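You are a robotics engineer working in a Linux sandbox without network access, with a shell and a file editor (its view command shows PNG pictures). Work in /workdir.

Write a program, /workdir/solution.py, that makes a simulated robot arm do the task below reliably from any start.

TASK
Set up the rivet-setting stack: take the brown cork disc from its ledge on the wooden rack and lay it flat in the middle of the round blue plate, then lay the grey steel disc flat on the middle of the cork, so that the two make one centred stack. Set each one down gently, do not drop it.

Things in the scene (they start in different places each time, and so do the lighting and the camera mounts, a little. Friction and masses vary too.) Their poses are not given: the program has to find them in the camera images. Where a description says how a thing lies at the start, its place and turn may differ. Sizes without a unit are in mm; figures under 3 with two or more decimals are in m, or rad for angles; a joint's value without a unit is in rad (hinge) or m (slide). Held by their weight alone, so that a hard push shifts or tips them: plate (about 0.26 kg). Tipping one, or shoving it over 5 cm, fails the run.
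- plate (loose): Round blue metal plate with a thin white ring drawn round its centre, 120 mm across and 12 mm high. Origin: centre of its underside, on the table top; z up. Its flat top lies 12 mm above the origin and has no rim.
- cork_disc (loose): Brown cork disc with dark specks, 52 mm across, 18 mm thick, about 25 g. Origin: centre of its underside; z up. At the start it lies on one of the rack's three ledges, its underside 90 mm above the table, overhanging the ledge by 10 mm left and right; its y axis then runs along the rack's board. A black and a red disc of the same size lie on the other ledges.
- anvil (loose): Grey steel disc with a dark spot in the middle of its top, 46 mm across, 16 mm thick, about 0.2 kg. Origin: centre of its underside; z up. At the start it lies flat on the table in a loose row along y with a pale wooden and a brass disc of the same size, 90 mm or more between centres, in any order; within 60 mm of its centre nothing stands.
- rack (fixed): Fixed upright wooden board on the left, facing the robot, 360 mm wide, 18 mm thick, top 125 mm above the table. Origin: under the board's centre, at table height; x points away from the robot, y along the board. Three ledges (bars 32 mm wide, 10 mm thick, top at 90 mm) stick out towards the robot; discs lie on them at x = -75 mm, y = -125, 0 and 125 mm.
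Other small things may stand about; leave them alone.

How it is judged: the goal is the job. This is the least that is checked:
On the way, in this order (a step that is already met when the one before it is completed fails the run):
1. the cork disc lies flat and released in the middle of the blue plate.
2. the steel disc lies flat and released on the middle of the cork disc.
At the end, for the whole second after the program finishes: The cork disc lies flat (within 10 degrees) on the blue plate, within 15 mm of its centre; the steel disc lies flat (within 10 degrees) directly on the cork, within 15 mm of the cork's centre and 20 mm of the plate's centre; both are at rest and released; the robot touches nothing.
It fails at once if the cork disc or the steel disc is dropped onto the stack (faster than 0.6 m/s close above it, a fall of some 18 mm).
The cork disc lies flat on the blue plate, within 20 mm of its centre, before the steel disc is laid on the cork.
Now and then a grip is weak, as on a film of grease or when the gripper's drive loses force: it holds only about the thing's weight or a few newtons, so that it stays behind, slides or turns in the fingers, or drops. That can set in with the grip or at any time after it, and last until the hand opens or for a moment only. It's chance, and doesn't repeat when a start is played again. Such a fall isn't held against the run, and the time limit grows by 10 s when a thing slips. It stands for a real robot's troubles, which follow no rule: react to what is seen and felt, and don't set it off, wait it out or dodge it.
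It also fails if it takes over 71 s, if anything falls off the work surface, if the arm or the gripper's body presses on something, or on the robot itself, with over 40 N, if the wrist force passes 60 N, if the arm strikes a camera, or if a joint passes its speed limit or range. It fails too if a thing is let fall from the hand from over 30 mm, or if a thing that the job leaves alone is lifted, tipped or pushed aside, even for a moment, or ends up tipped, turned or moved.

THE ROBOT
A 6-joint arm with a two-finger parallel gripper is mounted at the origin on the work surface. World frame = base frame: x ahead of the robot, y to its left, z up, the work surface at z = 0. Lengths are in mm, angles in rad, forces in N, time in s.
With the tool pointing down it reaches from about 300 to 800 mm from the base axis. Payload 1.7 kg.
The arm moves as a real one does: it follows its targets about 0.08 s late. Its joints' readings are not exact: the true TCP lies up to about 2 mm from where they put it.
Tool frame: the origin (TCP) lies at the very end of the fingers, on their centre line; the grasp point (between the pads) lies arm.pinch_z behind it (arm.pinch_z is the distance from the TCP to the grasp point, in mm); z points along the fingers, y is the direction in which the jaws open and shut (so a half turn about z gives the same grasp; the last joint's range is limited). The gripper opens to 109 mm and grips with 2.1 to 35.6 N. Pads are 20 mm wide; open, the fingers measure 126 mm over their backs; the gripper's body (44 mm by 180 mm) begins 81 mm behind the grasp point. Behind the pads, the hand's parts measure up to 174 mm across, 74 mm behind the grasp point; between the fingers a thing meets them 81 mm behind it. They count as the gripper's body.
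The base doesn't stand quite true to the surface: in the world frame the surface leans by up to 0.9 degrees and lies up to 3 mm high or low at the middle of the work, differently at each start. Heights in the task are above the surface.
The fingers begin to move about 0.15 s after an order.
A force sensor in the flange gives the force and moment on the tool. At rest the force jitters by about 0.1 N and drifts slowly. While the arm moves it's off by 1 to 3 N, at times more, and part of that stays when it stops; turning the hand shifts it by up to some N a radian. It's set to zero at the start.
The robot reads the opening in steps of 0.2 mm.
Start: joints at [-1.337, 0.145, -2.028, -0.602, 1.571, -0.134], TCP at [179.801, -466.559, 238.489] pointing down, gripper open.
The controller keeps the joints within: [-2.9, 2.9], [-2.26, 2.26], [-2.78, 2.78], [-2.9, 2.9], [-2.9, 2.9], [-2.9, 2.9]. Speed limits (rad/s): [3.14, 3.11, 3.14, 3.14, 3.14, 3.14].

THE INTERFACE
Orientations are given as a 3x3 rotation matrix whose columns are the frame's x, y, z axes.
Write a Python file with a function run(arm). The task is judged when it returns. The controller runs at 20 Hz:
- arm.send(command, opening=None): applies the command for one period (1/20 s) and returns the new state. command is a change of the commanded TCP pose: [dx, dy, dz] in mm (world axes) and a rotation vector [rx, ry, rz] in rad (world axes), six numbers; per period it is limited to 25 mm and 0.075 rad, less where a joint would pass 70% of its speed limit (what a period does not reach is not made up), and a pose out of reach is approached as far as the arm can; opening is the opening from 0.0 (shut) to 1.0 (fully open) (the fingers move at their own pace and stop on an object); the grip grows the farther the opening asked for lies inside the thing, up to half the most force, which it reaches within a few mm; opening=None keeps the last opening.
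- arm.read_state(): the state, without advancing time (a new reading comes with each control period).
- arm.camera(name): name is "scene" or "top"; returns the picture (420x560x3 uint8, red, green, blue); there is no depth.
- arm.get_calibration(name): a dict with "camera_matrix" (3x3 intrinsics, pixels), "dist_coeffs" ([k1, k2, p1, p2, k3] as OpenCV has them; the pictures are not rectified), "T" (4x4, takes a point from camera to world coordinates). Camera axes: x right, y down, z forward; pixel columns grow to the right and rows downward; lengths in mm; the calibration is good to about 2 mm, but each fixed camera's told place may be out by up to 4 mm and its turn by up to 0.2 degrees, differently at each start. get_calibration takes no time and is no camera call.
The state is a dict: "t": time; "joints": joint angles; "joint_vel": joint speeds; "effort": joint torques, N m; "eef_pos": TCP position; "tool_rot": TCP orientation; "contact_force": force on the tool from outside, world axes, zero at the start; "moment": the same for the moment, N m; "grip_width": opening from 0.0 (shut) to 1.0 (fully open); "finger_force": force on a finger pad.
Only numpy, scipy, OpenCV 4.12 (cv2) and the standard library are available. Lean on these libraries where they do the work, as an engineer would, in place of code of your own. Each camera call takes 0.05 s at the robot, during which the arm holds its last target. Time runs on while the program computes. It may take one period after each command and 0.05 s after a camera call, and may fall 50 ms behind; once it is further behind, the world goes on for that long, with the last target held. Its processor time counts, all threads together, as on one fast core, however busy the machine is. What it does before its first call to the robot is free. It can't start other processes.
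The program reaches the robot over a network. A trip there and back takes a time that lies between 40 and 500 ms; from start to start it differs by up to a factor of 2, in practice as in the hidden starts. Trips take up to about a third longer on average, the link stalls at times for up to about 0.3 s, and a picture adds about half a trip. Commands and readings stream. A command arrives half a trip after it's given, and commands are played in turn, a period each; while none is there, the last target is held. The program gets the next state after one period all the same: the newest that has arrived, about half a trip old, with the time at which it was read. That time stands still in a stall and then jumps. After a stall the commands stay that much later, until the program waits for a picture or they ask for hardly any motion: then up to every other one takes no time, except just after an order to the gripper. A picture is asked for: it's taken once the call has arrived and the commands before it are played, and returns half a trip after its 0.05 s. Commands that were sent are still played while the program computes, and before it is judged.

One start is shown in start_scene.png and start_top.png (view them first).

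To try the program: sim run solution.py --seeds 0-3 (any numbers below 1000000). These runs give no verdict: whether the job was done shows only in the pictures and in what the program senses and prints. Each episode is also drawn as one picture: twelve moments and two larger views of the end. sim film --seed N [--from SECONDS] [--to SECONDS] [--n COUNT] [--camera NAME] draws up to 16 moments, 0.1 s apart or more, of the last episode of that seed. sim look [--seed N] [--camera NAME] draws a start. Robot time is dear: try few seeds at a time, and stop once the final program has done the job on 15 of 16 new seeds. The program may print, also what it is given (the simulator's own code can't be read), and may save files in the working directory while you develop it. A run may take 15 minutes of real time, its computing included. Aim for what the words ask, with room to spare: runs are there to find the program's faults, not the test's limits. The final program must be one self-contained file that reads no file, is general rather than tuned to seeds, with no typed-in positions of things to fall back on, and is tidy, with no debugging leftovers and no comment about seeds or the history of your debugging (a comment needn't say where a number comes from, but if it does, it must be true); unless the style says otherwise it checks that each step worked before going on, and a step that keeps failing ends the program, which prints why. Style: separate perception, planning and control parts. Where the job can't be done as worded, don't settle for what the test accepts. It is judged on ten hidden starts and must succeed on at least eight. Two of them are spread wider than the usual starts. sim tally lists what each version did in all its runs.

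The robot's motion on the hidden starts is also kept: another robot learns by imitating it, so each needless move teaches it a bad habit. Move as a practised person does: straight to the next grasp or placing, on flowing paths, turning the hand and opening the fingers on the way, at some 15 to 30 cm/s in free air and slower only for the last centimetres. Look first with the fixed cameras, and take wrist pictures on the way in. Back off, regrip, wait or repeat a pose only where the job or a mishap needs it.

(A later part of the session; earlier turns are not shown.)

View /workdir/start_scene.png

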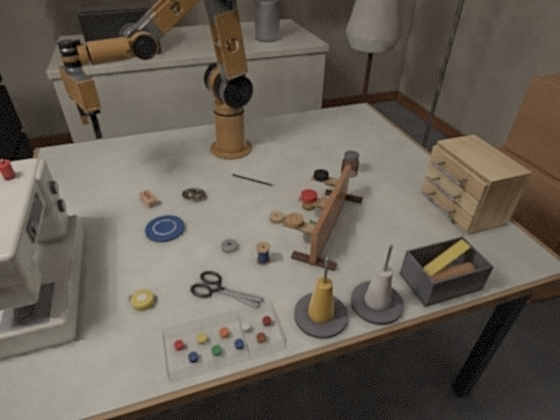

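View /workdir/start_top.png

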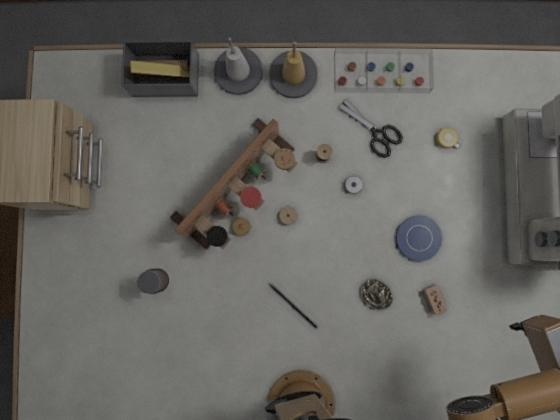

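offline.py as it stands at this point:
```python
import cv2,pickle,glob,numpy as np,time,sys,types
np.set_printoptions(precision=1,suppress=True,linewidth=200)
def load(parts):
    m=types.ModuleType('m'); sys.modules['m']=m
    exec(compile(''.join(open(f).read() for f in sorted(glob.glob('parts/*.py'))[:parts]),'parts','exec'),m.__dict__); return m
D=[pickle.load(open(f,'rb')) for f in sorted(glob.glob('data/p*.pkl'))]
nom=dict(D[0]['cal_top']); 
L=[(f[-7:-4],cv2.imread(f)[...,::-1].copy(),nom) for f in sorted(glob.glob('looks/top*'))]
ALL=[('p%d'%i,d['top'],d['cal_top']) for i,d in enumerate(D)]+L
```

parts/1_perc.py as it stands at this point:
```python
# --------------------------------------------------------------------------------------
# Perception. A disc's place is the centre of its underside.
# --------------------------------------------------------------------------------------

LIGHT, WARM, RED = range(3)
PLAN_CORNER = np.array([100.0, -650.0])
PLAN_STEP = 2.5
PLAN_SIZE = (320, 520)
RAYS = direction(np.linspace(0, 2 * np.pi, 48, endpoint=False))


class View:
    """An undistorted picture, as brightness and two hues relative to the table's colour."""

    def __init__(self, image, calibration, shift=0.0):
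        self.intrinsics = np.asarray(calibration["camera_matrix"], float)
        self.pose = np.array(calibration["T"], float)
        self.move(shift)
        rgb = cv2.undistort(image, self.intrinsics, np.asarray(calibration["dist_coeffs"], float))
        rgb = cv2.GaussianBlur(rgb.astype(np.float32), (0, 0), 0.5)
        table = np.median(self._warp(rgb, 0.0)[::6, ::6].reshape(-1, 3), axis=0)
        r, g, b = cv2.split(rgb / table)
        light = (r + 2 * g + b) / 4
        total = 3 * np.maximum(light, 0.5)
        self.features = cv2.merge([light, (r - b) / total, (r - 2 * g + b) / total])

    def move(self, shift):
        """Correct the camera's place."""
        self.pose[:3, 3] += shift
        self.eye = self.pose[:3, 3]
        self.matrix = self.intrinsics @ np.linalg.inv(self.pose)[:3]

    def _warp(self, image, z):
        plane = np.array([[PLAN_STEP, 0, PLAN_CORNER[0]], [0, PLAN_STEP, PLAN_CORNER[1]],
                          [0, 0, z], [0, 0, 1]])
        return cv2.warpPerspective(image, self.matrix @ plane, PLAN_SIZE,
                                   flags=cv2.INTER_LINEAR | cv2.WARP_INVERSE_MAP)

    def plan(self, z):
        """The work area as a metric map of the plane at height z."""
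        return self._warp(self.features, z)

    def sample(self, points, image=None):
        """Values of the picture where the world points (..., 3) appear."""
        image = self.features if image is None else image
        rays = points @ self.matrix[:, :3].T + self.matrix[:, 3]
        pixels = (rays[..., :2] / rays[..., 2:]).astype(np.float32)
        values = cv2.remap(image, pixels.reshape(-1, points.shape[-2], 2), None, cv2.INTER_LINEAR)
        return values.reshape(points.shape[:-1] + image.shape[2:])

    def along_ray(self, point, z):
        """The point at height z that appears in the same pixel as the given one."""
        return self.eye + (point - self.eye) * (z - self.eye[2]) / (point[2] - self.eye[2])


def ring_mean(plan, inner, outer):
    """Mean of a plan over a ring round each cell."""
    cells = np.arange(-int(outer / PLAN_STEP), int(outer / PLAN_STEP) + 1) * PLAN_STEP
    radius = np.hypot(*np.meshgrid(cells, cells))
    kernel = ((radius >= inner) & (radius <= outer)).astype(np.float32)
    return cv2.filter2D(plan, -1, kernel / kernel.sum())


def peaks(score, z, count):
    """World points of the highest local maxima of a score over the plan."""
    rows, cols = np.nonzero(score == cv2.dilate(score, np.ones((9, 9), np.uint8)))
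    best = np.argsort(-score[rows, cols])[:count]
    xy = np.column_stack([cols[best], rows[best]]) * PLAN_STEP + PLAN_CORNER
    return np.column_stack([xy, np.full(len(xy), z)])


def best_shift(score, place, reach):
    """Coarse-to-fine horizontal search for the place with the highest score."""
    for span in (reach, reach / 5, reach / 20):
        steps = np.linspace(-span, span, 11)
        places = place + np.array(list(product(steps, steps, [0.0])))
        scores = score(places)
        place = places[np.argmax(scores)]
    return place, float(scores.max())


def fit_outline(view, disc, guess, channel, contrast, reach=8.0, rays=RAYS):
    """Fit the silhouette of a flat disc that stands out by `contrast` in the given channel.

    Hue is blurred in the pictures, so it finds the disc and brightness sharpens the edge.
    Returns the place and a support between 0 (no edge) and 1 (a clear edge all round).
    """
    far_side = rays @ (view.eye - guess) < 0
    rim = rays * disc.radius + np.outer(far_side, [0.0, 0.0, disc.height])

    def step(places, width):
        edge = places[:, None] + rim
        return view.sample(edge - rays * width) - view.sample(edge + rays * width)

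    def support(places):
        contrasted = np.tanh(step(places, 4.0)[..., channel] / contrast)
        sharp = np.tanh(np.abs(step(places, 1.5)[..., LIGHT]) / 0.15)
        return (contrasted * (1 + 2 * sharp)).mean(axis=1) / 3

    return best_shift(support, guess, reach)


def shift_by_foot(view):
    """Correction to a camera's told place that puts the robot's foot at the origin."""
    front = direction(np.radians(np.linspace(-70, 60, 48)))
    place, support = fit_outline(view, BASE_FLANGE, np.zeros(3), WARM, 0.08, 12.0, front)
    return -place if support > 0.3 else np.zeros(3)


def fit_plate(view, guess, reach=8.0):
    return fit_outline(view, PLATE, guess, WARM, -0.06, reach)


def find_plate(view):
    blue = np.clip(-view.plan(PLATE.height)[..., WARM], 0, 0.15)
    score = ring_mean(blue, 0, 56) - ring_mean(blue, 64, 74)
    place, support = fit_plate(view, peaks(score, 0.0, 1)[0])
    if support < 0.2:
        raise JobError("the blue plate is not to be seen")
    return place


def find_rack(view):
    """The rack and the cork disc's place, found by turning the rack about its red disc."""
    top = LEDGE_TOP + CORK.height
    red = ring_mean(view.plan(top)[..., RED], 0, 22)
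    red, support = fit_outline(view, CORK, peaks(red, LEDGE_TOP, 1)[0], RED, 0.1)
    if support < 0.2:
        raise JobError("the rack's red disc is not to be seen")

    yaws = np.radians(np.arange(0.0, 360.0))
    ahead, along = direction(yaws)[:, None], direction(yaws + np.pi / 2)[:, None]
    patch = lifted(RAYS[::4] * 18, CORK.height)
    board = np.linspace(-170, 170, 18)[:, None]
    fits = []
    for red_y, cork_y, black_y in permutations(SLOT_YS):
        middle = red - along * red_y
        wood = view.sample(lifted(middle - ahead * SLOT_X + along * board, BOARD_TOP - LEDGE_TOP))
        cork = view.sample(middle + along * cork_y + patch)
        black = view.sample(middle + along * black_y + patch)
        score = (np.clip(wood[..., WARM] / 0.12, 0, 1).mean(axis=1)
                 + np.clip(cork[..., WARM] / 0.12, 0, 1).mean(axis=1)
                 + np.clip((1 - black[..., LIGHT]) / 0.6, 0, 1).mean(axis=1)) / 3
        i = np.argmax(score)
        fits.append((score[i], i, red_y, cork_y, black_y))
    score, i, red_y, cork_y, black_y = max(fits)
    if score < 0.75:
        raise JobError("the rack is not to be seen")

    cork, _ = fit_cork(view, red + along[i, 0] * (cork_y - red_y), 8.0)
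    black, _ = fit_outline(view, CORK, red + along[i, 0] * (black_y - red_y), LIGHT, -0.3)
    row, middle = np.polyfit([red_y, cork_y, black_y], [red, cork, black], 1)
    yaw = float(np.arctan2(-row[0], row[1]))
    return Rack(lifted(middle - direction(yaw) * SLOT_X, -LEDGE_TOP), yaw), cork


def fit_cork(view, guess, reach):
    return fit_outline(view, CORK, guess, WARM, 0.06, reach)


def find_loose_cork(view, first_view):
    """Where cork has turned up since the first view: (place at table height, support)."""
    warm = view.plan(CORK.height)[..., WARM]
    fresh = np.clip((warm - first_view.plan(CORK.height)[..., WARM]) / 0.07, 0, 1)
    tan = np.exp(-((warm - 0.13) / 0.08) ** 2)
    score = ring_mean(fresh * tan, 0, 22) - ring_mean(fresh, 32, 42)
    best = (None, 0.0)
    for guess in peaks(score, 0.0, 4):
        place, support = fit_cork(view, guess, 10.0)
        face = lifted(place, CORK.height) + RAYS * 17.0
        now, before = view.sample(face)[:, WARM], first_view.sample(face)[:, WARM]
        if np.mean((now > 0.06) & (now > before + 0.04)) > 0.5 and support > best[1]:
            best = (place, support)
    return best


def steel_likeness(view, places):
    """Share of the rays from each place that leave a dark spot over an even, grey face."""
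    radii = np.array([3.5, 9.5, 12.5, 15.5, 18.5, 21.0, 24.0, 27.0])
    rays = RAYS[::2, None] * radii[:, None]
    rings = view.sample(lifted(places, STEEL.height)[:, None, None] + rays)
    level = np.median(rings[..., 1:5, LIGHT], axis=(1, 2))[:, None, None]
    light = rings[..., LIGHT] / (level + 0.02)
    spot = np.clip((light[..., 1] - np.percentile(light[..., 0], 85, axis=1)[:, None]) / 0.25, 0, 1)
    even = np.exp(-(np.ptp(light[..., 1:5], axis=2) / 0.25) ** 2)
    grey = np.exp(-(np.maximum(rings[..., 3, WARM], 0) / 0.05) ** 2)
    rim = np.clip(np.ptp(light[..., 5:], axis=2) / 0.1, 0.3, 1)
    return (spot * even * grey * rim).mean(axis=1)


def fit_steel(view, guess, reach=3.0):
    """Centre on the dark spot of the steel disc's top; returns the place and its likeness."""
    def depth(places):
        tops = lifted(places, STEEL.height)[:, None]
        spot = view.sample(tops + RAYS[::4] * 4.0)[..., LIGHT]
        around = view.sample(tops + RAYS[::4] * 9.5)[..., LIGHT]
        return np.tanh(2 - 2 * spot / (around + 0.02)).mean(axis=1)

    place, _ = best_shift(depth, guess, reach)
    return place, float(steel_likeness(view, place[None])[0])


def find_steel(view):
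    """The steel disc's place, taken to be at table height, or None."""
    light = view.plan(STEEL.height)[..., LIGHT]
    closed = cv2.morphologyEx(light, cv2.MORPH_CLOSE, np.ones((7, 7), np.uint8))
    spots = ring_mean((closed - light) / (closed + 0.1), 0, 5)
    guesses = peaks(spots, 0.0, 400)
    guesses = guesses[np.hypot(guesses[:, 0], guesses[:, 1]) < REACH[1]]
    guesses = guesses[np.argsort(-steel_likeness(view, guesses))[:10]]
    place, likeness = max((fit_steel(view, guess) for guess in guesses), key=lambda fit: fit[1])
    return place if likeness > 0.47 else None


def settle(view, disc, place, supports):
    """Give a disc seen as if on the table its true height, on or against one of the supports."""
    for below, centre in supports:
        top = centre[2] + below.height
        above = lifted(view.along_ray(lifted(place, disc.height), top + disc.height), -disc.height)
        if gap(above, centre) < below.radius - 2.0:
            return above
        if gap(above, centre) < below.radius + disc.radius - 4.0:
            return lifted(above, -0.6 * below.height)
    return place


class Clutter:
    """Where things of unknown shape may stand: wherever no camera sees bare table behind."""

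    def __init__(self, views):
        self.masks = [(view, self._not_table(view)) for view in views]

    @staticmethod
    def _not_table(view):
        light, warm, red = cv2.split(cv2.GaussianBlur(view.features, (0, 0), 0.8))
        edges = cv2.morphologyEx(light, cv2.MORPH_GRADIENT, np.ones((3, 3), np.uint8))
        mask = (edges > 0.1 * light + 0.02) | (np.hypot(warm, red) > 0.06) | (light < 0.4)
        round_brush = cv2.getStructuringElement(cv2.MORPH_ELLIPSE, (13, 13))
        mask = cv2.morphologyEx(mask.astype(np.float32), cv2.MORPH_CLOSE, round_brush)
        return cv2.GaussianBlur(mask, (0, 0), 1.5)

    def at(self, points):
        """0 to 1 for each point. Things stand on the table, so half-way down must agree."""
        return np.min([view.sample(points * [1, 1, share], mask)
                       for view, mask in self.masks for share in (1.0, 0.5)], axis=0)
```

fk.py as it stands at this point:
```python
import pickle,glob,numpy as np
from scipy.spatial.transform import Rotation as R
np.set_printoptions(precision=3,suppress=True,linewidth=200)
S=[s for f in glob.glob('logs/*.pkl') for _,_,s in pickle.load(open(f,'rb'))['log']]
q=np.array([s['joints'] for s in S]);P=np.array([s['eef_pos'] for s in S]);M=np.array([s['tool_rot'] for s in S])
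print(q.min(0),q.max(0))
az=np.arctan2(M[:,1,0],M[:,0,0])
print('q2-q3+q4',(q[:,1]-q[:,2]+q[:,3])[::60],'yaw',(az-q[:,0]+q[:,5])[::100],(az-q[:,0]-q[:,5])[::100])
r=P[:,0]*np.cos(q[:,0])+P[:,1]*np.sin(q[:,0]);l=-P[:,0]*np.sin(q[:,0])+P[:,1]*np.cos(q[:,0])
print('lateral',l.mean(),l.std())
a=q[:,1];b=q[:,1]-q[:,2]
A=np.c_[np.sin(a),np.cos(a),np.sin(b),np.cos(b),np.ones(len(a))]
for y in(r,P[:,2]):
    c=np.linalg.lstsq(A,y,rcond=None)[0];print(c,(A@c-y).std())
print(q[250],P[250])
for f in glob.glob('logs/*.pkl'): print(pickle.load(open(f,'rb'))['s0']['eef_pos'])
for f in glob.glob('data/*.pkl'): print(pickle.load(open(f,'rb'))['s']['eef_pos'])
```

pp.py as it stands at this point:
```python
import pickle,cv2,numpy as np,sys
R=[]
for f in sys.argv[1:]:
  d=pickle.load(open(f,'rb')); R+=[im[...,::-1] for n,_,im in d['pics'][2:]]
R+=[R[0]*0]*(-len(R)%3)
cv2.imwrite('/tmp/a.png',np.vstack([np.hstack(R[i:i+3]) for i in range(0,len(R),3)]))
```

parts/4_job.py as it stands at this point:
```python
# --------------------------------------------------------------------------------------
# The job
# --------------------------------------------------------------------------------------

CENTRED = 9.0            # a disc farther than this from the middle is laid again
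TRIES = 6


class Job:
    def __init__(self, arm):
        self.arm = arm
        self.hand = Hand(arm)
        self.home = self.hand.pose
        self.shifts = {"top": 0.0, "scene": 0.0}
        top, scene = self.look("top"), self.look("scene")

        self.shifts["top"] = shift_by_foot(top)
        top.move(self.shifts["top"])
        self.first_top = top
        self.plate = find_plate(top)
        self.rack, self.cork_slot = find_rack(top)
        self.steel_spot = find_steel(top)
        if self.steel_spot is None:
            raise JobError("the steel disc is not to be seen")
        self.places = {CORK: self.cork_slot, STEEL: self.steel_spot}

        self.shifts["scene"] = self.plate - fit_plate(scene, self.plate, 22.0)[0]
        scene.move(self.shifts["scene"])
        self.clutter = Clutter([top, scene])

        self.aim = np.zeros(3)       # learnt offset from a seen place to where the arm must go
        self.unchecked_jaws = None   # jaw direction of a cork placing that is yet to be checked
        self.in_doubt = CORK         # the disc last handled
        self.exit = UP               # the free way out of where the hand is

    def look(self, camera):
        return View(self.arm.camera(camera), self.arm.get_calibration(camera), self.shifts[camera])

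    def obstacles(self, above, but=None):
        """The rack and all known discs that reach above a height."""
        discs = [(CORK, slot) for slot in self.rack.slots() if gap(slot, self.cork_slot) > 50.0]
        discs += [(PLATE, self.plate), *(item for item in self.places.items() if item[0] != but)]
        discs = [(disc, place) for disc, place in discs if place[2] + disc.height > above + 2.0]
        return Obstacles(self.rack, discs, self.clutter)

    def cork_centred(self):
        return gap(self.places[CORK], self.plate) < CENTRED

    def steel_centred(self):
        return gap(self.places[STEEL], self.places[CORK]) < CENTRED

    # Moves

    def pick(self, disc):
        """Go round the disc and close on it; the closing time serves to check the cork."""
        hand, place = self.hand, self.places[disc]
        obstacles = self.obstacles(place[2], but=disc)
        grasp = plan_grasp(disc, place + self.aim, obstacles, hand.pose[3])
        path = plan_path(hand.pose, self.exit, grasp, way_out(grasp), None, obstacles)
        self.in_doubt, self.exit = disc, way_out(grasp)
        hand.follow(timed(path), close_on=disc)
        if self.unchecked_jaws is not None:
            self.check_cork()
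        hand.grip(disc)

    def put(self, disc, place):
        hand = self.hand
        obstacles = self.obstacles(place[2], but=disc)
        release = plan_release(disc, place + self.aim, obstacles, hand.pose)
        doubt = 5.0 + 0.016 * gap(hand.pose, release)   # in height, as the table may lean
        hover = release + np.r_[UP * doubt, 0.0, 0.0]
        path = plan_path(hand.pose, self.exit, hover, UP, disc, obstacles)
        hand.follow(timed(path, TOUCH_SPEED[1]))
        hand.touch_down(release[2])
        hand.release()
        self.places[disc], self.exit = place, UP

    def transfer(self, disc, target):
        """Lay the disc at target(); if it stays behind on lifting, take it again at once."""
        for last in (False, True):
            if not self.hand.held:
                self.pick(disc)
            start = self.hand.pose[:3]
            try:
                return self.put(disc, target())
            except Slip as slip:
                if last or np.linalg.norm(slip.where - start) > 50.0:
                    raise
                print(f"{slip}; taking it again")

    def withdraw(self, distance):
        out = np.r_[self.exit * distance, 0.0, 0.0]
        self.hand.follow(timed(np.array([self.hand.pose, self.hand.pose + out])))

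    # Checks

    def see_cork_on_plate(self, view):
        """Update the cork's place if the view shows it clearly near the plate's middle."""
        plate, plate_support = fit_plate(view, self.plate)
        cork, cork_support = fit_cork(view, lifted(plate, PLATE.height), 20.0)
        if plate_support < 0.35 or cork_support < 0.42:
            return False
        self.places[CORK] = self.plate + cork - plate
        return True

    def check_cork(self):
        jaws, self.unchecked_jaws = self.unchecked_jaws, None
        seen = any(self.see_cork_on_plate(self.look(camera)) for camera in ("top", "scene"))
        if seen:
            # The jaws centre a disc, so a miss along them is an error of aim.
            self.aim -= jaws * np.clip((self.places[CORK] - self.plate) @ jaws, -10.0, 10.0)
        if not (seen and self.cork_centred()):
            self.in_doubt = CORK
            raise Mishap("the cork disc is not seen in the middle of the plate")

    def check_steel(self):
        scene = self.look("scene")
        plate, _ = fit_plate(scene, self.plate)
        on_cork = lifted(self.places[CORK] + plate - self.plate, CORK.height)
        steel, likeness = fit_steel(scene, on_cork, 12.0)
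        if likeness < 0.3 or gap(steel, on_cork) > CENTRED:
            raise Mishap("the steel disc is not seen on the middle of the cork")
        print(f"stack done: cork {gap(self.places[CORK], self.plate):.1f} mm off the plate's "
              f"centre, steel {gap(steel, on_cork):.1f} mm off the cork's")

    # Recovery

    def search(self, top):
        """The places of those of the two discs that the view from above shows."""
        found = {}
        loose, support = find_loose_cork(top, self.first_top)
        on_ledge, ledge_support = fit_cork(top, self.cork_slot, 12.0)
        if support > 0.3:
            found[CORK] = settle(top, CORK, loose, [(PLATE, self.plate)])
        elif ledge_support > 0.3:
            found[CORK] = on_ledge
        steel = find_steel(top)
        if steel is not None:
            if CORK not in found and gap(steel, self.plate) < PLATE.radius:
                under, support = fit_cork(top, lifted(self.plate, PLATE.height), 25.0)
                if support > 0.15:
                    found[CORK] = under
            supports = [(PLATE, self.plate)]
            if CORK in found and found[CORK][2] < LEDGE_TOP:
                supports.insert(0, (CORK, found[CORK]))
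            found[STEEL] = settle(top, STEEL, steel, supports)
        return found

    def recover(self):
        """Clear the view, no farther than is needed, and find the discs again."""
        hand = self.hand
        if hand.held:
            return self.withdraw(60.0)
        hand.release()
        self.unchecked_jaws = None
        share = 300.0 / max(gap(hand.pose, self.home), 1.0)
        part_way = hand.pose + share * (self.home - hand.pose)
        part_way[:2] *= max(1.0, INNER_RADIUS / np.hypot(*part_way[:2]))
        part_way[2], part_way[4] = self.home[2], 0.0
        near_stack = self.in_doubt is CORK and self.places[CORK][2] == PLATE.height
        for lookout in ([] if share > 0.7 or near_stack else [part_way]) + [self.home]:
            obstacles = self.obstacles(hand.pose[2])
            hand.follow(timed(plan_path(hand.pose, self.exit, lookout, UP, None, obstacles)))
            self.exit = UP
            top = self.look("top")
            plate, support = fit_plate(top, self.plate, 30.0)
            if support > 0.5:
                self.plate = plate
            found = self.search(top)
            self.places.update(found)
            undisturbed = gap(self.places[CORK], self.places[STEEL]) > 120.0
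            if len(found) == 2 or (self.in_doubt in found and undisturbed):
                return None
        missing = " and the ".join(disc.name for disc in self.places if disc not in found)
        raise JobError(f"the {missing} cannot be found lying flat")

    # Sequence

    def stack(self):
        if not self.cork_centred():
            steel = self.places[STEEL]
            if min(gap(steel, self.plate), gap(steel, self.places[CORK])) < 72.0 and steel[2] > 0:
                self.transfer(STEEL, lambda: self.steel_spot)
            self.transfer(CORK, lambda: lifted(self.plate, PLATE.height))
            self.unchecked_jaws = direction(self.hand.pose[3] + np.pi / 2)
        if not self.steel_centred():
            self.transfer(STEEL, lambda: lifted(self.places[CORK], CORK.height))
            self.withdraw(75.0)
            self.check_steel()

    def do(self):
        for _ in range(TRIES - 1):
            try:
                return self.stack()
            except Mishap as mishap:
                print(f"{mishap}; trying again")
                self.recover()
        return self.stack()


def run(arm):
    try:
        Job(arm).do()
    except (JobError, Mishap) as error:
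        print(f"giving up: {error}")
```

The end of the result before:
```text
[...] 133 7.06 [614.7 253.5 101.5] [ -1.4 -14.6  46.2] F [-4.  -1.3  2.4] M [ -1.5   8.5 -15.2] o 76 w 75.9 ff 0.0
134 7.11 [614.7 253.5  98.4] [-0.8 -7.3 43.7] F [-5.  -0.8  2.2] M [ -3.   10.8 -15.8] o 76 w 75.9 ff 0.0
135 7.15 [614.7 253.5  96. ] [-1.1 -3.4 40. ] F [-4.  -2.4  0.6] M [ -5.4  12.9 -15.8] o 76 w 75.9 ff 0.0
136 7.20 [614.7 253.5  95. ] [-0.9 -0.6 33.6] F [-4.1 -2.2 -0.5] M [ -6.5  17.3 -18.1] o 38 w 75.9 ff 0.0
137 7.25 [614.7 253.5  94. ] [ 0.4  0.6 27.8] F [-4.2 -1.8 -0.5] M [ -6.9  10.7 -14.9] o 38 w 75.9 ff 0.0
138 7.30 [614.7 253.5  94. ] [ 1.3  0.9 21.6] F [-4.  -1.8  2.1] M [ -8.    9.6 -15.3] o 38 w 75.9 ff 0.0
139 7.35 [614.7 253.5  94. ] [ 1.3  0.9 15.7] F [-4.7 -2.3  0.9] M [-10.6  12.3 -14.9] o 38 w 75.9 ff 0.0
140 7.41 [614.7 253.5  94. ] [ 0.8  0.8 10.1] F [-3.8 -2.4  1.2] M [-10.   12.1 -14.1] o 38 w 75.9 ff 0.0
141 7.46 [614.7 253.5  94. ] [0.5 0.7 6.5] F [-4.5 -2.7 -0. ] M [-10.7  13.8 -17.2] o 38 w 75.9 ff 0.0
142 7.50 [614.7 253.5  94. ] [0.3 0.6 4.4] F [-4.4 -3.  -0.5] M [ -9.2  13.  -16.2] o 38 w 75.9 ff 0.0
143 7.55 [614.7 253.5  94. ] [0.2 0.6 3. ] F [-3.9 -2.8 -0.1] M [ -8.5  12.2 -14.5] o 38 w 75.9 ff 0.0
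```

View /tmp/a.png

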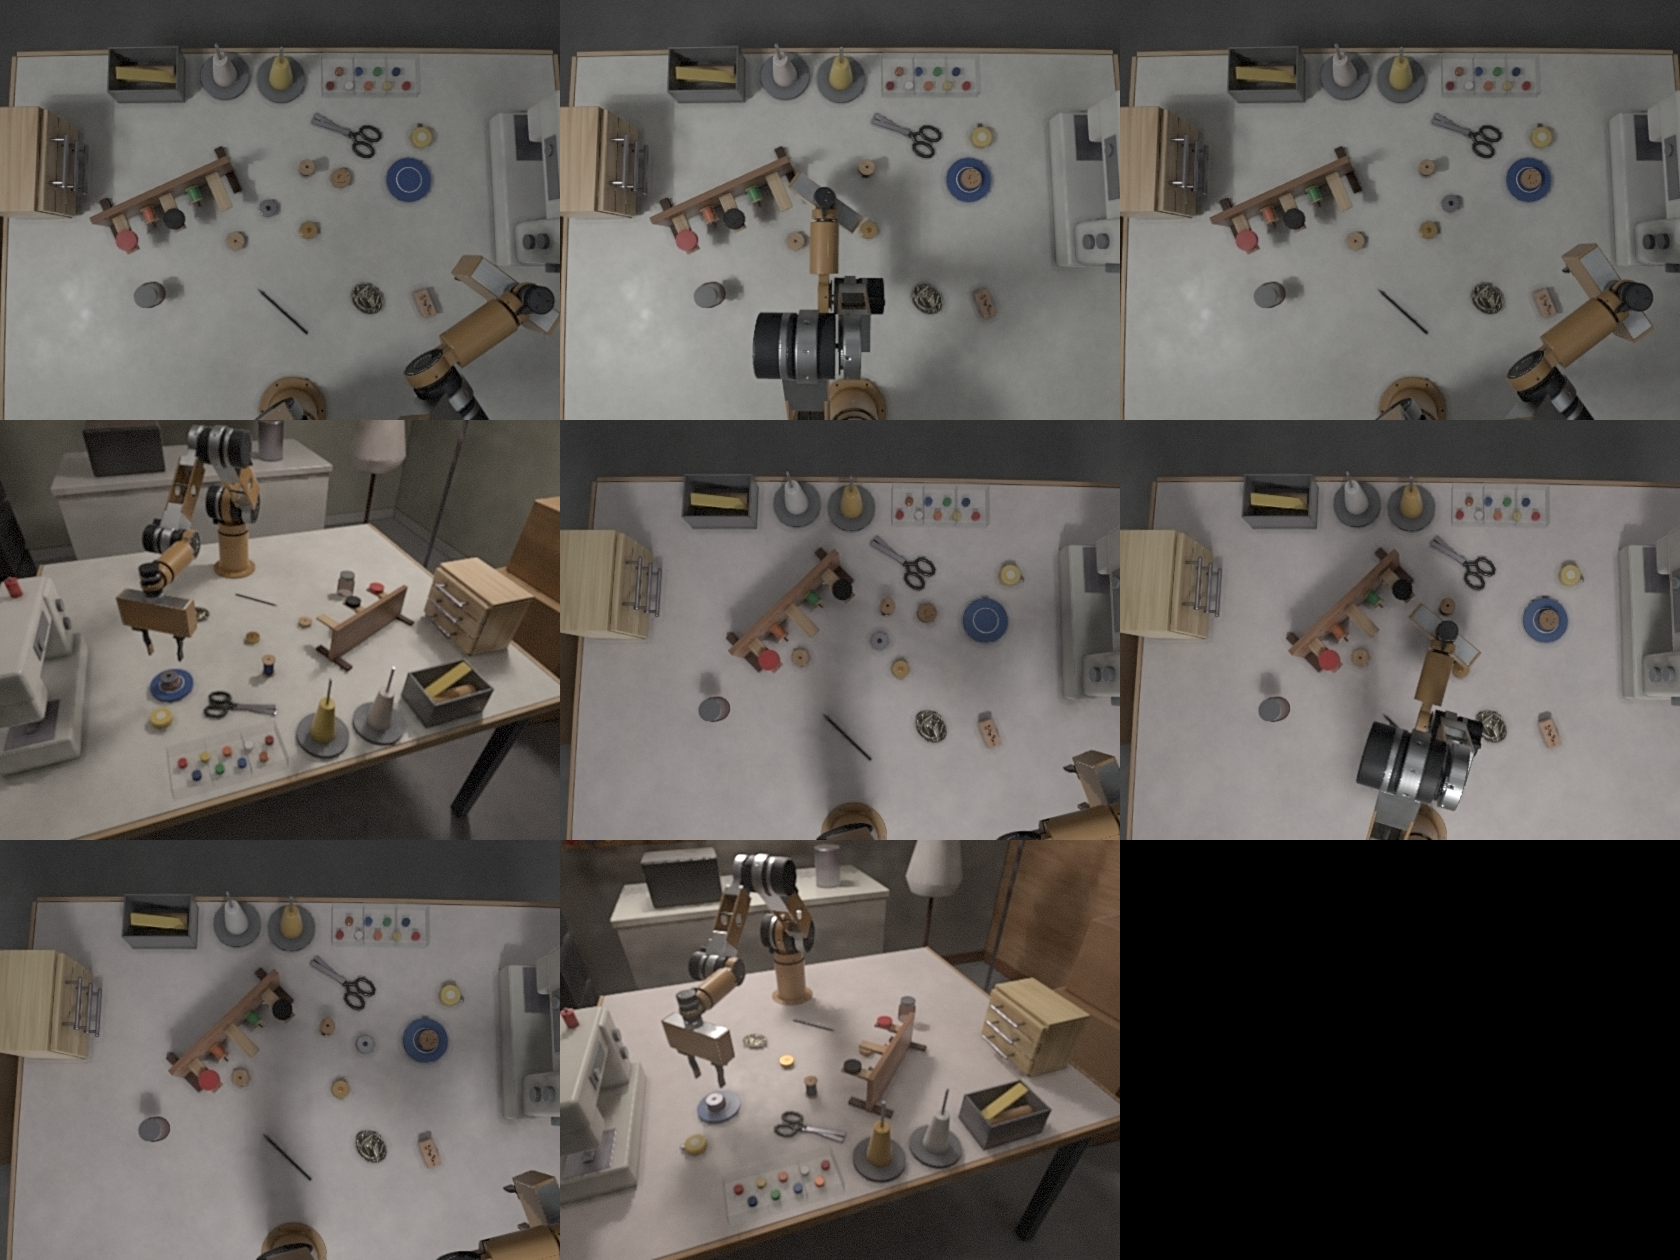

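```bash
cd /workdir; python3 - <<'E'
s=open('parts/1_perc.py').read()
s=s.replace("reach=8.0, rays=RAYS):","reach=8.0, rays=RAYS, sharpen=2.0):")
s=s.replace("return (contrasted * (1 + 2 * sharp)).mean(axis=1) / 3","return (contrasted * (1 + sharpen * sharp)).mean(axis=1) / (1 + sharpen)")
open('parts/1_perc.py','w').write(s)
E
cat > t9.py <<'E'
from offline import *
m=load(5)
T=[]
for f in sorted(glob.glob('logs/*.pkl')):
  d=pickle.load(open(f,'rb'))
  v0=m.View(d['pics'][0][2],d['cal']['top']); pl=m.find_plate(v0)
  for k,(n,i,im) in enumerate(d['pics'][2:]):
    if n!='top':continue
    v=m.View(im,d['cal'][n]); p=m.fit_plate(v,pl)
    if p[1]<.5: continue
    c,sup=m.find_loose_cork(v,v0); c=m.settle(v,m.CORK,c,[(m.PLATE,p[0])])
    F=[m.fit_outline(v,m.CORK,c,1,k,8.,sharpen=sh) for k,sh in((.06,2),(.2,0),(.2,.7))]
    print(f,'%.2f'%sup,*['%s %.2f'%((q[0]-p[0])[:2],q[1]) for q in F])
    g=np.stack([*np.meshgrid(np.arange(-48,48,.3),np.arange(-48,48,.3)),np.zeros((320,320))],-1)
    u=cv2.resize(cv2.undistort(im,v.intrinsics,d['cal'][n]['dist_coeffs'])[...,::-1],None,fx=1,fy=1)
    a=cv2.convertScaleAbs(v.sample(g+c+[0,0,18],u),alpha=1.6)
    for q,col in zip(F[:2],((0,0,255),(0,255,0))): cv2.circle(a,tuple(np.round(160+(q[0]-c)[:2]/.3).astype(int)),87,col,1)
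    T.append(a)
T+=[T[0]*0]*(-len(T)%5)
cv2.imwrite('/tmp/a.png',np.vstack([np.hstack(T[i:i+5]) for i in range(0,len(T),5)]))
E
python3 t9.py
```

View /tmp/a.png

```text
logs/14665601721.pkl 0.68 [ 4.6 -3.5] 0.69 [ 3.4 -1.2] 0.58 [ 4.1 -2.8] 0.46
logs/14668237174.pkl 0.62 [ 3.7 -3. ] 0.63 [ 0.9 -5.4] 0.64 [ 1.9 -4.9] 0.48
logs/15088600981.pkl 0.68 [ 4.1 -3.7] 0.66 [ 0.9 -3.1] 0.55 [ 2.4 -3.1] 0.44
logs/15107561088.pkl 0.75 [ 4.1 -3.2] 0.76 [ 0.4 -1.8] 0.58 [ 3.8 -2.8] 0.48
logs/15126076258.pkl 0.76 [ 3.  -3.2] 0.76 [ 1.3 -3.5] 0.62 [ 2.7 -3.4] 0.52
logs/15130124799.pkl 0.71 [4.3 1.7] 0.72 [-0.  -0.2] 0.58 [ 0.6 -0.4] 0.48
logs/15214175488.pkl 0.57 [  5.8 182.9] 0.57 [  6.7 180.4] 0.35 [  6.1 181.9] 0.28
logs/15214175488.pkl 0.81 [ 1.9 -2. ] 0.80 [ 1.7 -3. ] 0.66 [ 1.8 -2.4] 0.58
logs/15214175488.pkl 0.80 [ 1.8 -2. ] 0.79 [ 1.2 -2.8] 0.64 [ 1.3 -2.3] 0.56
logs/15214579178.pkl 0.66 [ 17.7 157.3] 0.66 [ 17.6 157.3] 0.38 [ 17.7 157.3] 0.32
logs/15214579178.pkl 0.66 [-0.7 -4. ] 0.65 [ 1.  -4.9] 0.62 [-0.5 -4.3] 0.49
logs/15214579178.pkl 0.61 [-3.6 -3.7] 0.59 [ 0.5 -4.5] 0.59 [-0.4 -4.6] 0.44
logs/15237050622.pkl 0.63 [-0.3 -5.3] 0.63 [ 1.9 -4.1] 0.46 [ 0.6 -4.8] 0.36
```

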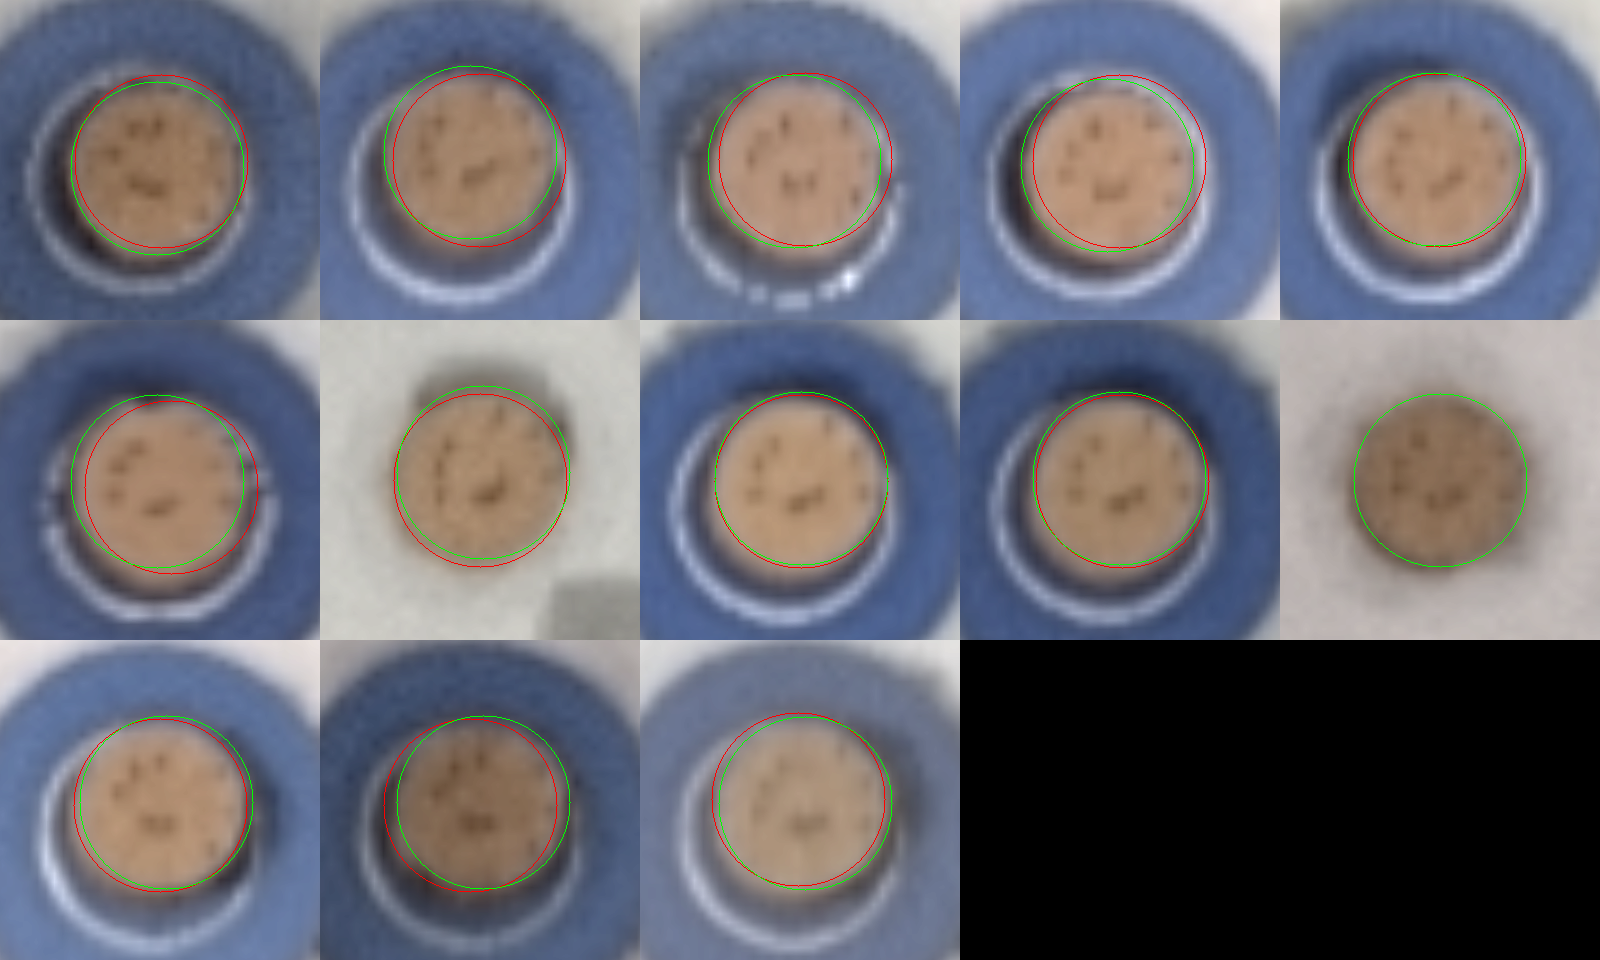

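```bash
cd /workdir; cat > t10.py <<'E'
from offline import *
m=load(5)
E=[]
for n,im,cal in ALL:
    v=m.View(im,cal);p=m.find_plate(v)
    def sc(P,r):
        t=m.lifted(P,12)[:,None];f=lambda r:v.sample(t+m.RAYS*r)[...,0]
        return np.tanh((f(r)-(f(r-4)+f(r+4))/2)/.3).mean(1)
    F=[m.best_shift(lambda P:sc(P,r),p,5.) for r in(32,33,34)];k=np.argmax([f[1] for f in F])
    E.append(np.r_[(F[k][0]-p)[:2],k,F[k][1]])
E=np.array(E);np.set_printoptions(precision=2);print(E.mean(0),E.std(0),E.min(0),E.max(0))
E
python3 t10.py
python3 - <<'E'
s=open('/workdir/t9.py').read()
s=s.replace("F=[m.fit_outline(v,m.CORK,c,1,k,8.,sharpen=sh) for k,sh in((.06,2),(.2,0),(.2,.7))]","F=[m.fit_outline(v,m.Disc('',26,0),c+[0,0,18],1,k,8.,sharpen=sh) for k,sh in((.2,0),(.15,1),(.06,2))]")
open('/workdir/t9.py','w').write(s)
E
python3 t9.py
```

View /tmp/a.png

```text
[0.04 0.17 1.21 0.54] [0.84 0.9  0.45 0.09] [-1.3  -2.55  0.    0.14] [2.2  1.6  2.   0.69]
logs/14665601721.pkl 0.68 [ 2.9 -0.8] 0.58 [ 2.8 -0.2] 0.53 [ 2.8 -0.2] 0.66
logs/14668237174.pkl 0.62 [-0.  -2.4] 0.61 [ 0.3 -3.7] 0.57 [ 0.3 -4. ] 0.69
logs/15088600981.pkl 0.68 [-0.1 -0.9] 0.53 [ 1.9 -1. ] 0.53 [ 2.  -1.1] 0.73
logs/15107561088.pkl 0.75 [-1.1  1.2] 0.55 [0.9 0.6] 0.53 [1.8 1.5] 0.72
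logs/15126076258.pkl 0.76 [ 0.3 -1.6] 0.60 [ 2.2 -1.6] 0.59 [ 4.5 -1.7] 0.74
logs/15130124799.pkl 0.71 [0.2 3.9] 0.54 [0.7 2.6] 0.54 [0.8 2.6] 0.72
logs/15214175488.pkl 0.57 [  5.1 181.9] 0.36 [  4.6 183.1] 0.34 [  4.5 183.7] 0.56
logs/15214175488.pkl 0.81 [ 0.2 -0.4] 0.62 [ 0.3 -0.3] 0.65 [ 0.3 -0.2] 0.82
logs/15214175488.pkl 0.80 [-0.2 -0.3] 0.61 [-0.2 -0.1] 0.63 [-0.4  0.3] 0.79
logs/15214579178.pkl 0.66 [ 16.8 158.4] 0.39 [ 16.5 158.7] 0.39 [ 16.5 158.9] 0.63
logs/15214579178.pkl 0.66 [-0.8 -2. ] 0.60 [-1.6 -3.5] 0.59 [-2.1 -3.6] 0.75
logs/15214579178.pkl 0.61 [-0.6 -2.1] 0.59 [-1.2 -3.3] 0.55 [-1.4 -3.5] 0.68
logs/15237050622.pkl 0.63 [ 1.5 -1.3] 0.44 [ 0.7 -2.5] 0.43 [ 0.5 -2.6] 0.66
```

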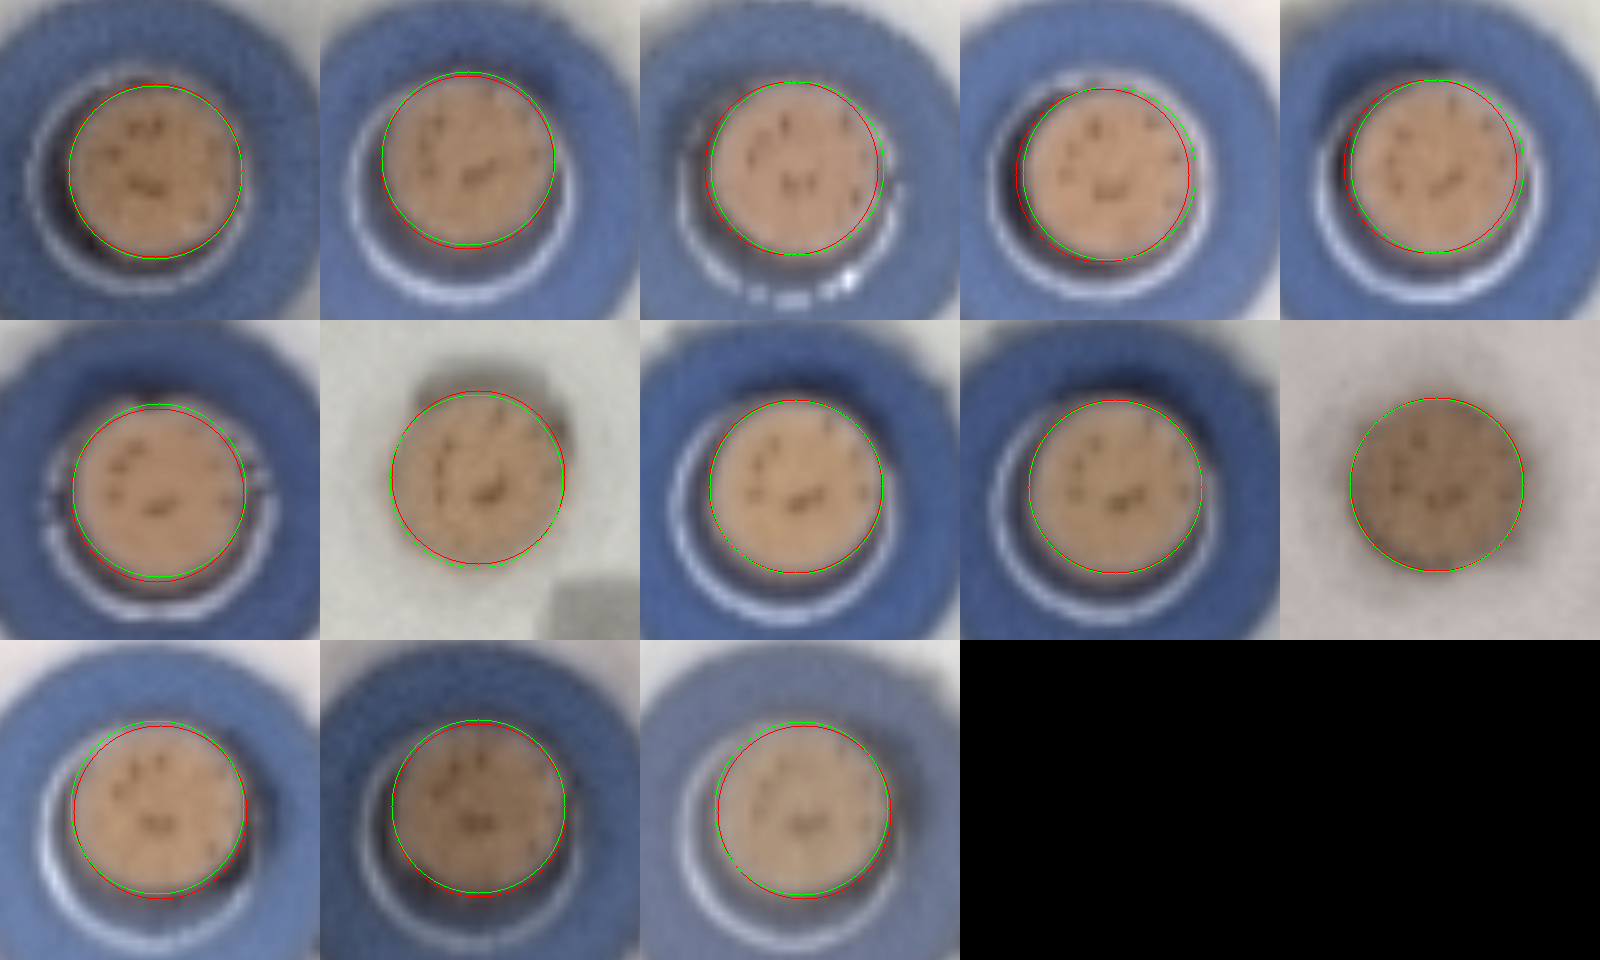

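```bash
cd /workdir; python3 - <<'E'
s=open('parts/1_perc.py').read()
s=s.replace("reach=8.0, rays=RAYS, sharpen=2.0):","reach=8.0, rays=RAYS):")
s=s.replace("return (contrasted * (1 + sharpen * sharp)).mean(axis=1) / (1 + sharpen)","return (contrasted * (1 + 2 * sharp)).mean(axis=1) / 3")
s=s.replace('''def fit_cork(view, guess, reach):
    return fit_outline(view, CORK, guess, WARM, 0.06, reach)
''','''def fit_cork(view, guess, reach):
    """From above only the top face is fitted, as the shaded side hardly shows cork's hue."""
    if gap(view.eye, guess) > view.eye[2]:
        return fit_outline(view, CORK, guess, WARM, 0.1, reach)
    face = Disc(CORK.name, CORK.radius, 0.0)
    top, support = fit_outline(view, face, lifted(guess, CORK.height), WARM, 0.1, reach)
    return lifted(top, -CORK.height), support
''')
open('parts/1_perc.py','w').write(s)
E
cat > t11.py <<'E'
from offline import *
m=load(5)
np.set_printoptions(precision=2)
E=[]
for n,im,cal in ALL:
    v=m.View(im,cal);r,c=m.find_rack(v);c2=m.fit_outline(v,m.CORK,c,1,.06)[0]
    E.append(np.r_[r.to_local(c)[0],abs(r.to_local(c)[1]),(r.to_local(c)-r.to_local(c2))[:2],m.fit_cork(v,c,12.)[1],m.find_loose_cork(v,v)[1]])
E=np.array(E);print(E.mean(0),E.std(0),E.min(0),E.max(0),E[:8],sep='\n')
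for f in sorted(glob.glob('logs/*.pkl')):
  d=pickle.load(open(f,'rb'))
  v0=m.View(d['pics'][0][2],d['cal']['top']); pl=m.find_plate(v0);r,ck=m.find_rack(v0);s0=m.View(d['pics'][1][2],d['cal']['scene']);ps=m.fit_plate(s0,pl,22.)
  for k,(n,i,im) in enumerate(d['pics'][2:]):
    v=m.View(im,d['cal'][n])
    if n=='top': print(f,n,'ledge %.2f loose %.2f plate %.2f onplate %.2f'%(m.fit_cork(v,ck,12.)[1],m.find_loose_cork(v,v0)[1],m.fit_plate(v,pl)[1],m.fit_cork(v,pl+[0,0,12],20.)[1]))
    else: q=m.fit_cork(v,ps[0]+[0,0,12],20.);print(f,n,'plate0 %.2f onplate %.2f'%(ps[1],q[1]),q[0]-ps[0],'empty %.2f'%m.fit_cork(s0,ps[0]+[0,0,12],20.)[1])
E
python3 t11.py
```

```text
[-76.54 100.56  -3.79  -0.75   0.31   0.  ]
[ 1.1  49.45  1.44  2.16  0.04  0.  ]
[-80.     0.09  -9.82  -5.82   0.22   0.  ]
[-75.33 127.98  -0.8    2.89   0.45   0.  ]
[[-75.74 124.3   -3.34   0.87   0.31   0.  ]
 [-76.02 124.3   -2.43   1.43   0.28   0.  ]
 [-78.2    0.61  -2.6   -0.68   0.33   0.  ]
 [-75.69 123.67  -4.69  -4.83   0.39   0.  ]
 [-77.73   0.09  -1.98   0.03   0.45   0.  ]
 [-75.46 125.18  -2.21  -0.72   0.35   0.  ]
 [-77.84   0.42  -3.44  -1.14   0.36   0.  ]
 [-75.78 124.42  -3.67   2.45   0.27   0.  ]]
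logs/14665601721.pkl top ledge 0.13 loose 0.58 plate 0.69 onplate 0.58
logs/14665601721.pkl scene plate0 0.61 onplate 0.48 [ 0.4  0.4 12. ] empty 0.12
logs/14665601721.pkl top ledge 0.13 loose 0.36 plate 0.37 onplate 0.20
logs/14665601721.pkl scene plate0 0.61 onplate 0.34 [-0.2 -0.6 12. ] empty 0.12
logs/14668237174.pkl top ledge 0.25 loose 0.62 plate 0.76 onplate 0.62
logs/14668237174.pkl scene plate0 0.60 onplate 0.40 [ 0.6 -2.8 12. ] empty 0.17
logs/14668237174.pkl top ledge 0.25 loose 0.30 plate 0.27 onplate 0.26
logs/14668237174.pkl scene plate0 0.60 onplate 0.25 [ 0.6 -2.2 12. ] empty 0.17
logs/15088600981.pkl top ledge 0.14 loose 0.61 plate 0.72 onplate 0.62
logs/15088600981.pkl scene plate0 0.69 onplate 0.34 [ 2.4  1.4 12. ] empty 0.19
logs/15107561088.pkl top ledge 0.11 loose 0.61 plate 0.81 onplate 0.62
logs/15107561088.pkl scene plate0 0.73 onplate 0.39 [ 3.6  0.  12. ] empty 0.22
logs/15126076258.pkl top ledge 0.12 loose 0.65 plate 0.78 onplate 0.66
logs/15126076258.pkl scene plate0 0.60 onplate 0.33 [ 3.6  1.  12. ] empty 0.22
logs/15130124799.pkl top ledge 0.16 loose 0.61 plate 0.82 onplate 0.62
logs/15130124799.pkl scene plate0 0.48 onplate 0.27 [ 2.4  2.  12. ] empty 0.10
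logs/15214175488.pkl top ledge 0.10 loose 0.42 plate 0.82 onplate 0.11
logs/15214175488.pkl top ledge 0.11 loose 0.74 plate 0.84 onplate 0.74
logs/15214175488.pkl top ledge 0.11 loose 0.71 plate 0.83 onplate 0.71
logs/15214175488.pkl scene plate0 0.68 onplate 0.36 [18.2 -2.  12. ] empty 0.12
logs/15214579178.pkl top ledge 0.13 loose 0.49 plate 0.73 onplate 0.06
logs/15214579178.pkl top ledge 0.15 loose 0.66 plate 0.76 onplate 0.67
logs/15214579178.pkl top ledge 0.13 loose 0.61 plate 0.73 onplate 0.60
logs/15214579178.pkl scene plate0 0.31 onplate 0.18 [ 0.6 -5.4 12. ] empty 0.03
logs/15237050622.pkl top ledge 0.11 loose 0.51 plate 0.63 onplate 0.52
logs/15237050622.pkl scene plate0 0.36 onplate 0.27 [-0.4 -4.4 12. ] empty 0.04
```

```bash
cd /workdir; python3 - <<'E'
s=open('parts/1_perc.py').read()
s=s.replace('''    """From above only the top face is fitted, as the shaded side hardly shows cork's hue."""
    if gap(view.eye, guess) > view.eye[2]:
        return fit_outline(view, CORK, guess, WARM, 0.1, reach)
''','''    """Seen from above on the table or plate, the side is in shade: then only the top is fitted."""
    if guess[2] >= LEDGE_TOP or gap(view.eye, guess) > view.eye[2]:
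        return fit_outline(view, CORK, guess, WARM, 0.06, reach)
''')
open('parts/1_perc.py','w').write(s)
s=open('parts/4_job.py').read()
a=s.index('    def see_cork_on_plate');b=s.index('    def check_cork')
s=s[:a]+'''    def see_cork_on_plate(self, camera):
        """Update the cork's place if the camera shows it clearly near the plate's middle."""
        view = self.look(camera)
        cork, support = fit_cork(view, lifted(self.plate, PLATE.height), 20.0)
        if support > 0.42:
            self.places[CORK] = cork
        return support > 0.42

'''+s[b:]
s=s.replace('any(self.see_cork_on_plate(self.look(camera)) for camera in ("top", "scene"))','self.see_cork_on_plate("top") or self.see_cork_on_plate("scene")')
s=s.replace('''        scene = self.look("scene")
        plate, _ = fit_plate(scene, self.plate)
        on_cork = lifted(self.places[CORK] + plate - self.plate, CORK.height)
        steel, likeness = fit_steel(scene, on_cork, 12.0)
        if likeness < 0.3 or gap(steel, on_cork) > CENTRED:''','''        on_cork = lifted(self.places[CORK], CORK.height)
        steel, likeness = fit_steel(self.look("scene"), on_cork, 12.0)
        if likeness < 0.25 or gap(steel, on_cork) > CENTRED:''')
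s=s.replace("CENTRED = 9.0 ","CENTRED = 10.0")
open('parts/4_job.py','w').write(s)
E
python3 t11.py | tail -24 | grep -E 'ledge|scene' | cut -c16-; (cat parts/*.py wrap.py; echo "INJECT={}") > dev.py; mkdir -p old; mv logs/* old/; sim run dev.py --seeds 200-207 | grep -v drawn
```

```text
1.pkl top ledge 0.20 loose 0.36 plate 0.37 onplate 0.20
1.pkl scene plate0 0.61 onplate 0.44 [ 0.2 -0.6 12. ] empty 0.18
4.pkl top ledge 0.33 loose 0.62 plate 0.76 onplate 0.62
4.pkl scene plate0 0.60 onplate 0.51 [ 0.6 -1.  12. ] empty 0.23
4.pkl top ledge 0.32 loose 0.30 plate 0.27 onplate 0.26
4.pkl scene plate0 0.60 onplate 0.34 [ 1.2 -1.4 12. ] empty 0.23
1.pkl top ledge 0.21 loose 0.61 plate 0.72 onplate 0.62
1.pkl scene plate0 0.69 onplate 0.42 [ 3.   1.2 12. ] empty 0.24
8.pkl top ledge 0.17 loose 0.61 plate 0.81 onplate 0.62
8.pkl scene plate0 0.73 onplate 0.48 [ 4.2 -0.2 12. ] empty 0.28
8.pkl top ledge 0.17 loose 0.65 plate 0.78 onplate 0.66
8.pkl scene plate0 0.60 onplate 0.42 [ 4.   1.8 12. ] empty 0.29
9.pkl top ledge 0.24 loose 0.61 plate 0.82 onplate 0.62
9.pkl scene plate0 0.48 onplate 0.36 [ 2.4  2.  12. ] empty 0.15
8.pkl top ledge 0.16 loose 0.42 plate 0.82 onplate 0.11
8.pkl top ledge 0.18 loose 0.74 plate 0.84 onplate 0.74
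8.pkl top ledge 0.17 loose 0.71 plate 0.83 onplate 0.71
8.pkl scene plate0 0.68 onplate 0.36 [18.2 -2.  12. ] empty 0.12
8.pkl top ledge 0.19 loose 0.49 plate 0.73 onplate 0.06
8.pkl top ledge 0.21 loose 0.66 plate 0.76 onplate 0.67
8.pkl top ledge 0.19 loose 0.61 plate 0.73 onplate 0.60
8.pkl scene plate0 0.31 onplate 0.28 [ 0.6 -5.4 12. ] empty 0.04
2.pkl top ledge 0.16 loose 0.51 plate 0.63 onplate 0.52
2.pkl scene plate0 0.36 onplate 0.37 [-0.6 -4.2 12. ] empty 0.07
seed 200: ran (18.22 s, 0.09 s of it while the program computed)
  peaks (forces smoothed over 0.04 s; joint_speed as a share of its limit): {'wrist_N': 15.57, 'joint_speed': 0.36}
  printed:
    stack done: cork 3.0 mm off the plate's centre, steel 1.6 mm off the cork's
    /workdir/logs/15372106354.pkl
seed 201: ran (20.13 s, 0.08 s of it while the program computed)
  peaks (forces smoothed over 0.04 s; joint_speed as a share of its limit): {'wrist_N': 10.7, 'joint_speed': 0.36}
  printed:
    stack done: cork 7.9 mm off the plate's centre, steel 6.0 mm off the cork's
    /workdir/logs/15372862462.pkl
seed 202: ran (22.12 s, 0.15 s of it while the program computed)
  peaks (forces smoothed over 0.04 s; joint_speed as a share of its limit): {'wrist_N': 14.28, 'joint_speed': 0.28}
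  printed:
    the steel disc is not seen on the middle of the cork; trying again
    /workdir/logs/15374170393.pkl
seed 203: ran (17.69 s, 0.1 s of it while the program computed)
  peaks (forces smoothed over 0.04 s; joint_speed as a share of its limit): {'wrist_N': 15.16, 'joint_speed': 0.29}
  printed:
    stack done: cork 4.6 mm off the plate's centre, steel 2.3 mm off the cork's
    /workdir/logs/15372566162.pkl
seed 204: ran (19.52 s, 0.08 s of it while the program computed)
  peaks (forces smoothed over 0.04 s; joint_speed as a share of its limit): {'wrist_N': 9.38, 'joint_speed': 0.51}
  printed:
    stack done: cork 3.2 mm off the plate's centre, steel 3.3 mm off the cork's
    /workdir/logs/15391470192.pkl
seed 205: ran (20.23 s, 0.1 s of it while the program computed)
  peaks (forces smoothed over 0.04 s; joint_speed as a share of its limit): {'wrist_N': 9.46, 'joint_speed': 0.22}
  printed:
    stack done: cork 1.3 mm off the plate's centre, steel 2.4 mm off the cork's
    /workdir/logs/15391066992.pkl
seed 206: ran (18.42 s, 0.09 s of it while the program computed)
  peaks (forces smoothed over 0.04 s; joint_speed as a share of its limit): {'wrist_N': 15.31, 'joint_speed': 0.3}
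  printed:
    stack done: cork 4.7 mm off the plate's centre, steel 7.5 mm off the cork's
    /workdir/logs/15388411632.pkl
seed 207: ran (18.96 s, 0.09 s of it while the program computed)
  peaks (forces smoothed over 0.04 s; joint_speed as a share of its limit): {'wrist_N': 11.0, 'joint_speed': 0.27}
  printed:
    stack done: cork 5.2 mm off the plate's centre, steel 5.9 mm off the cork's
    /workdir/logs/15394158991.pkl
8 run
```

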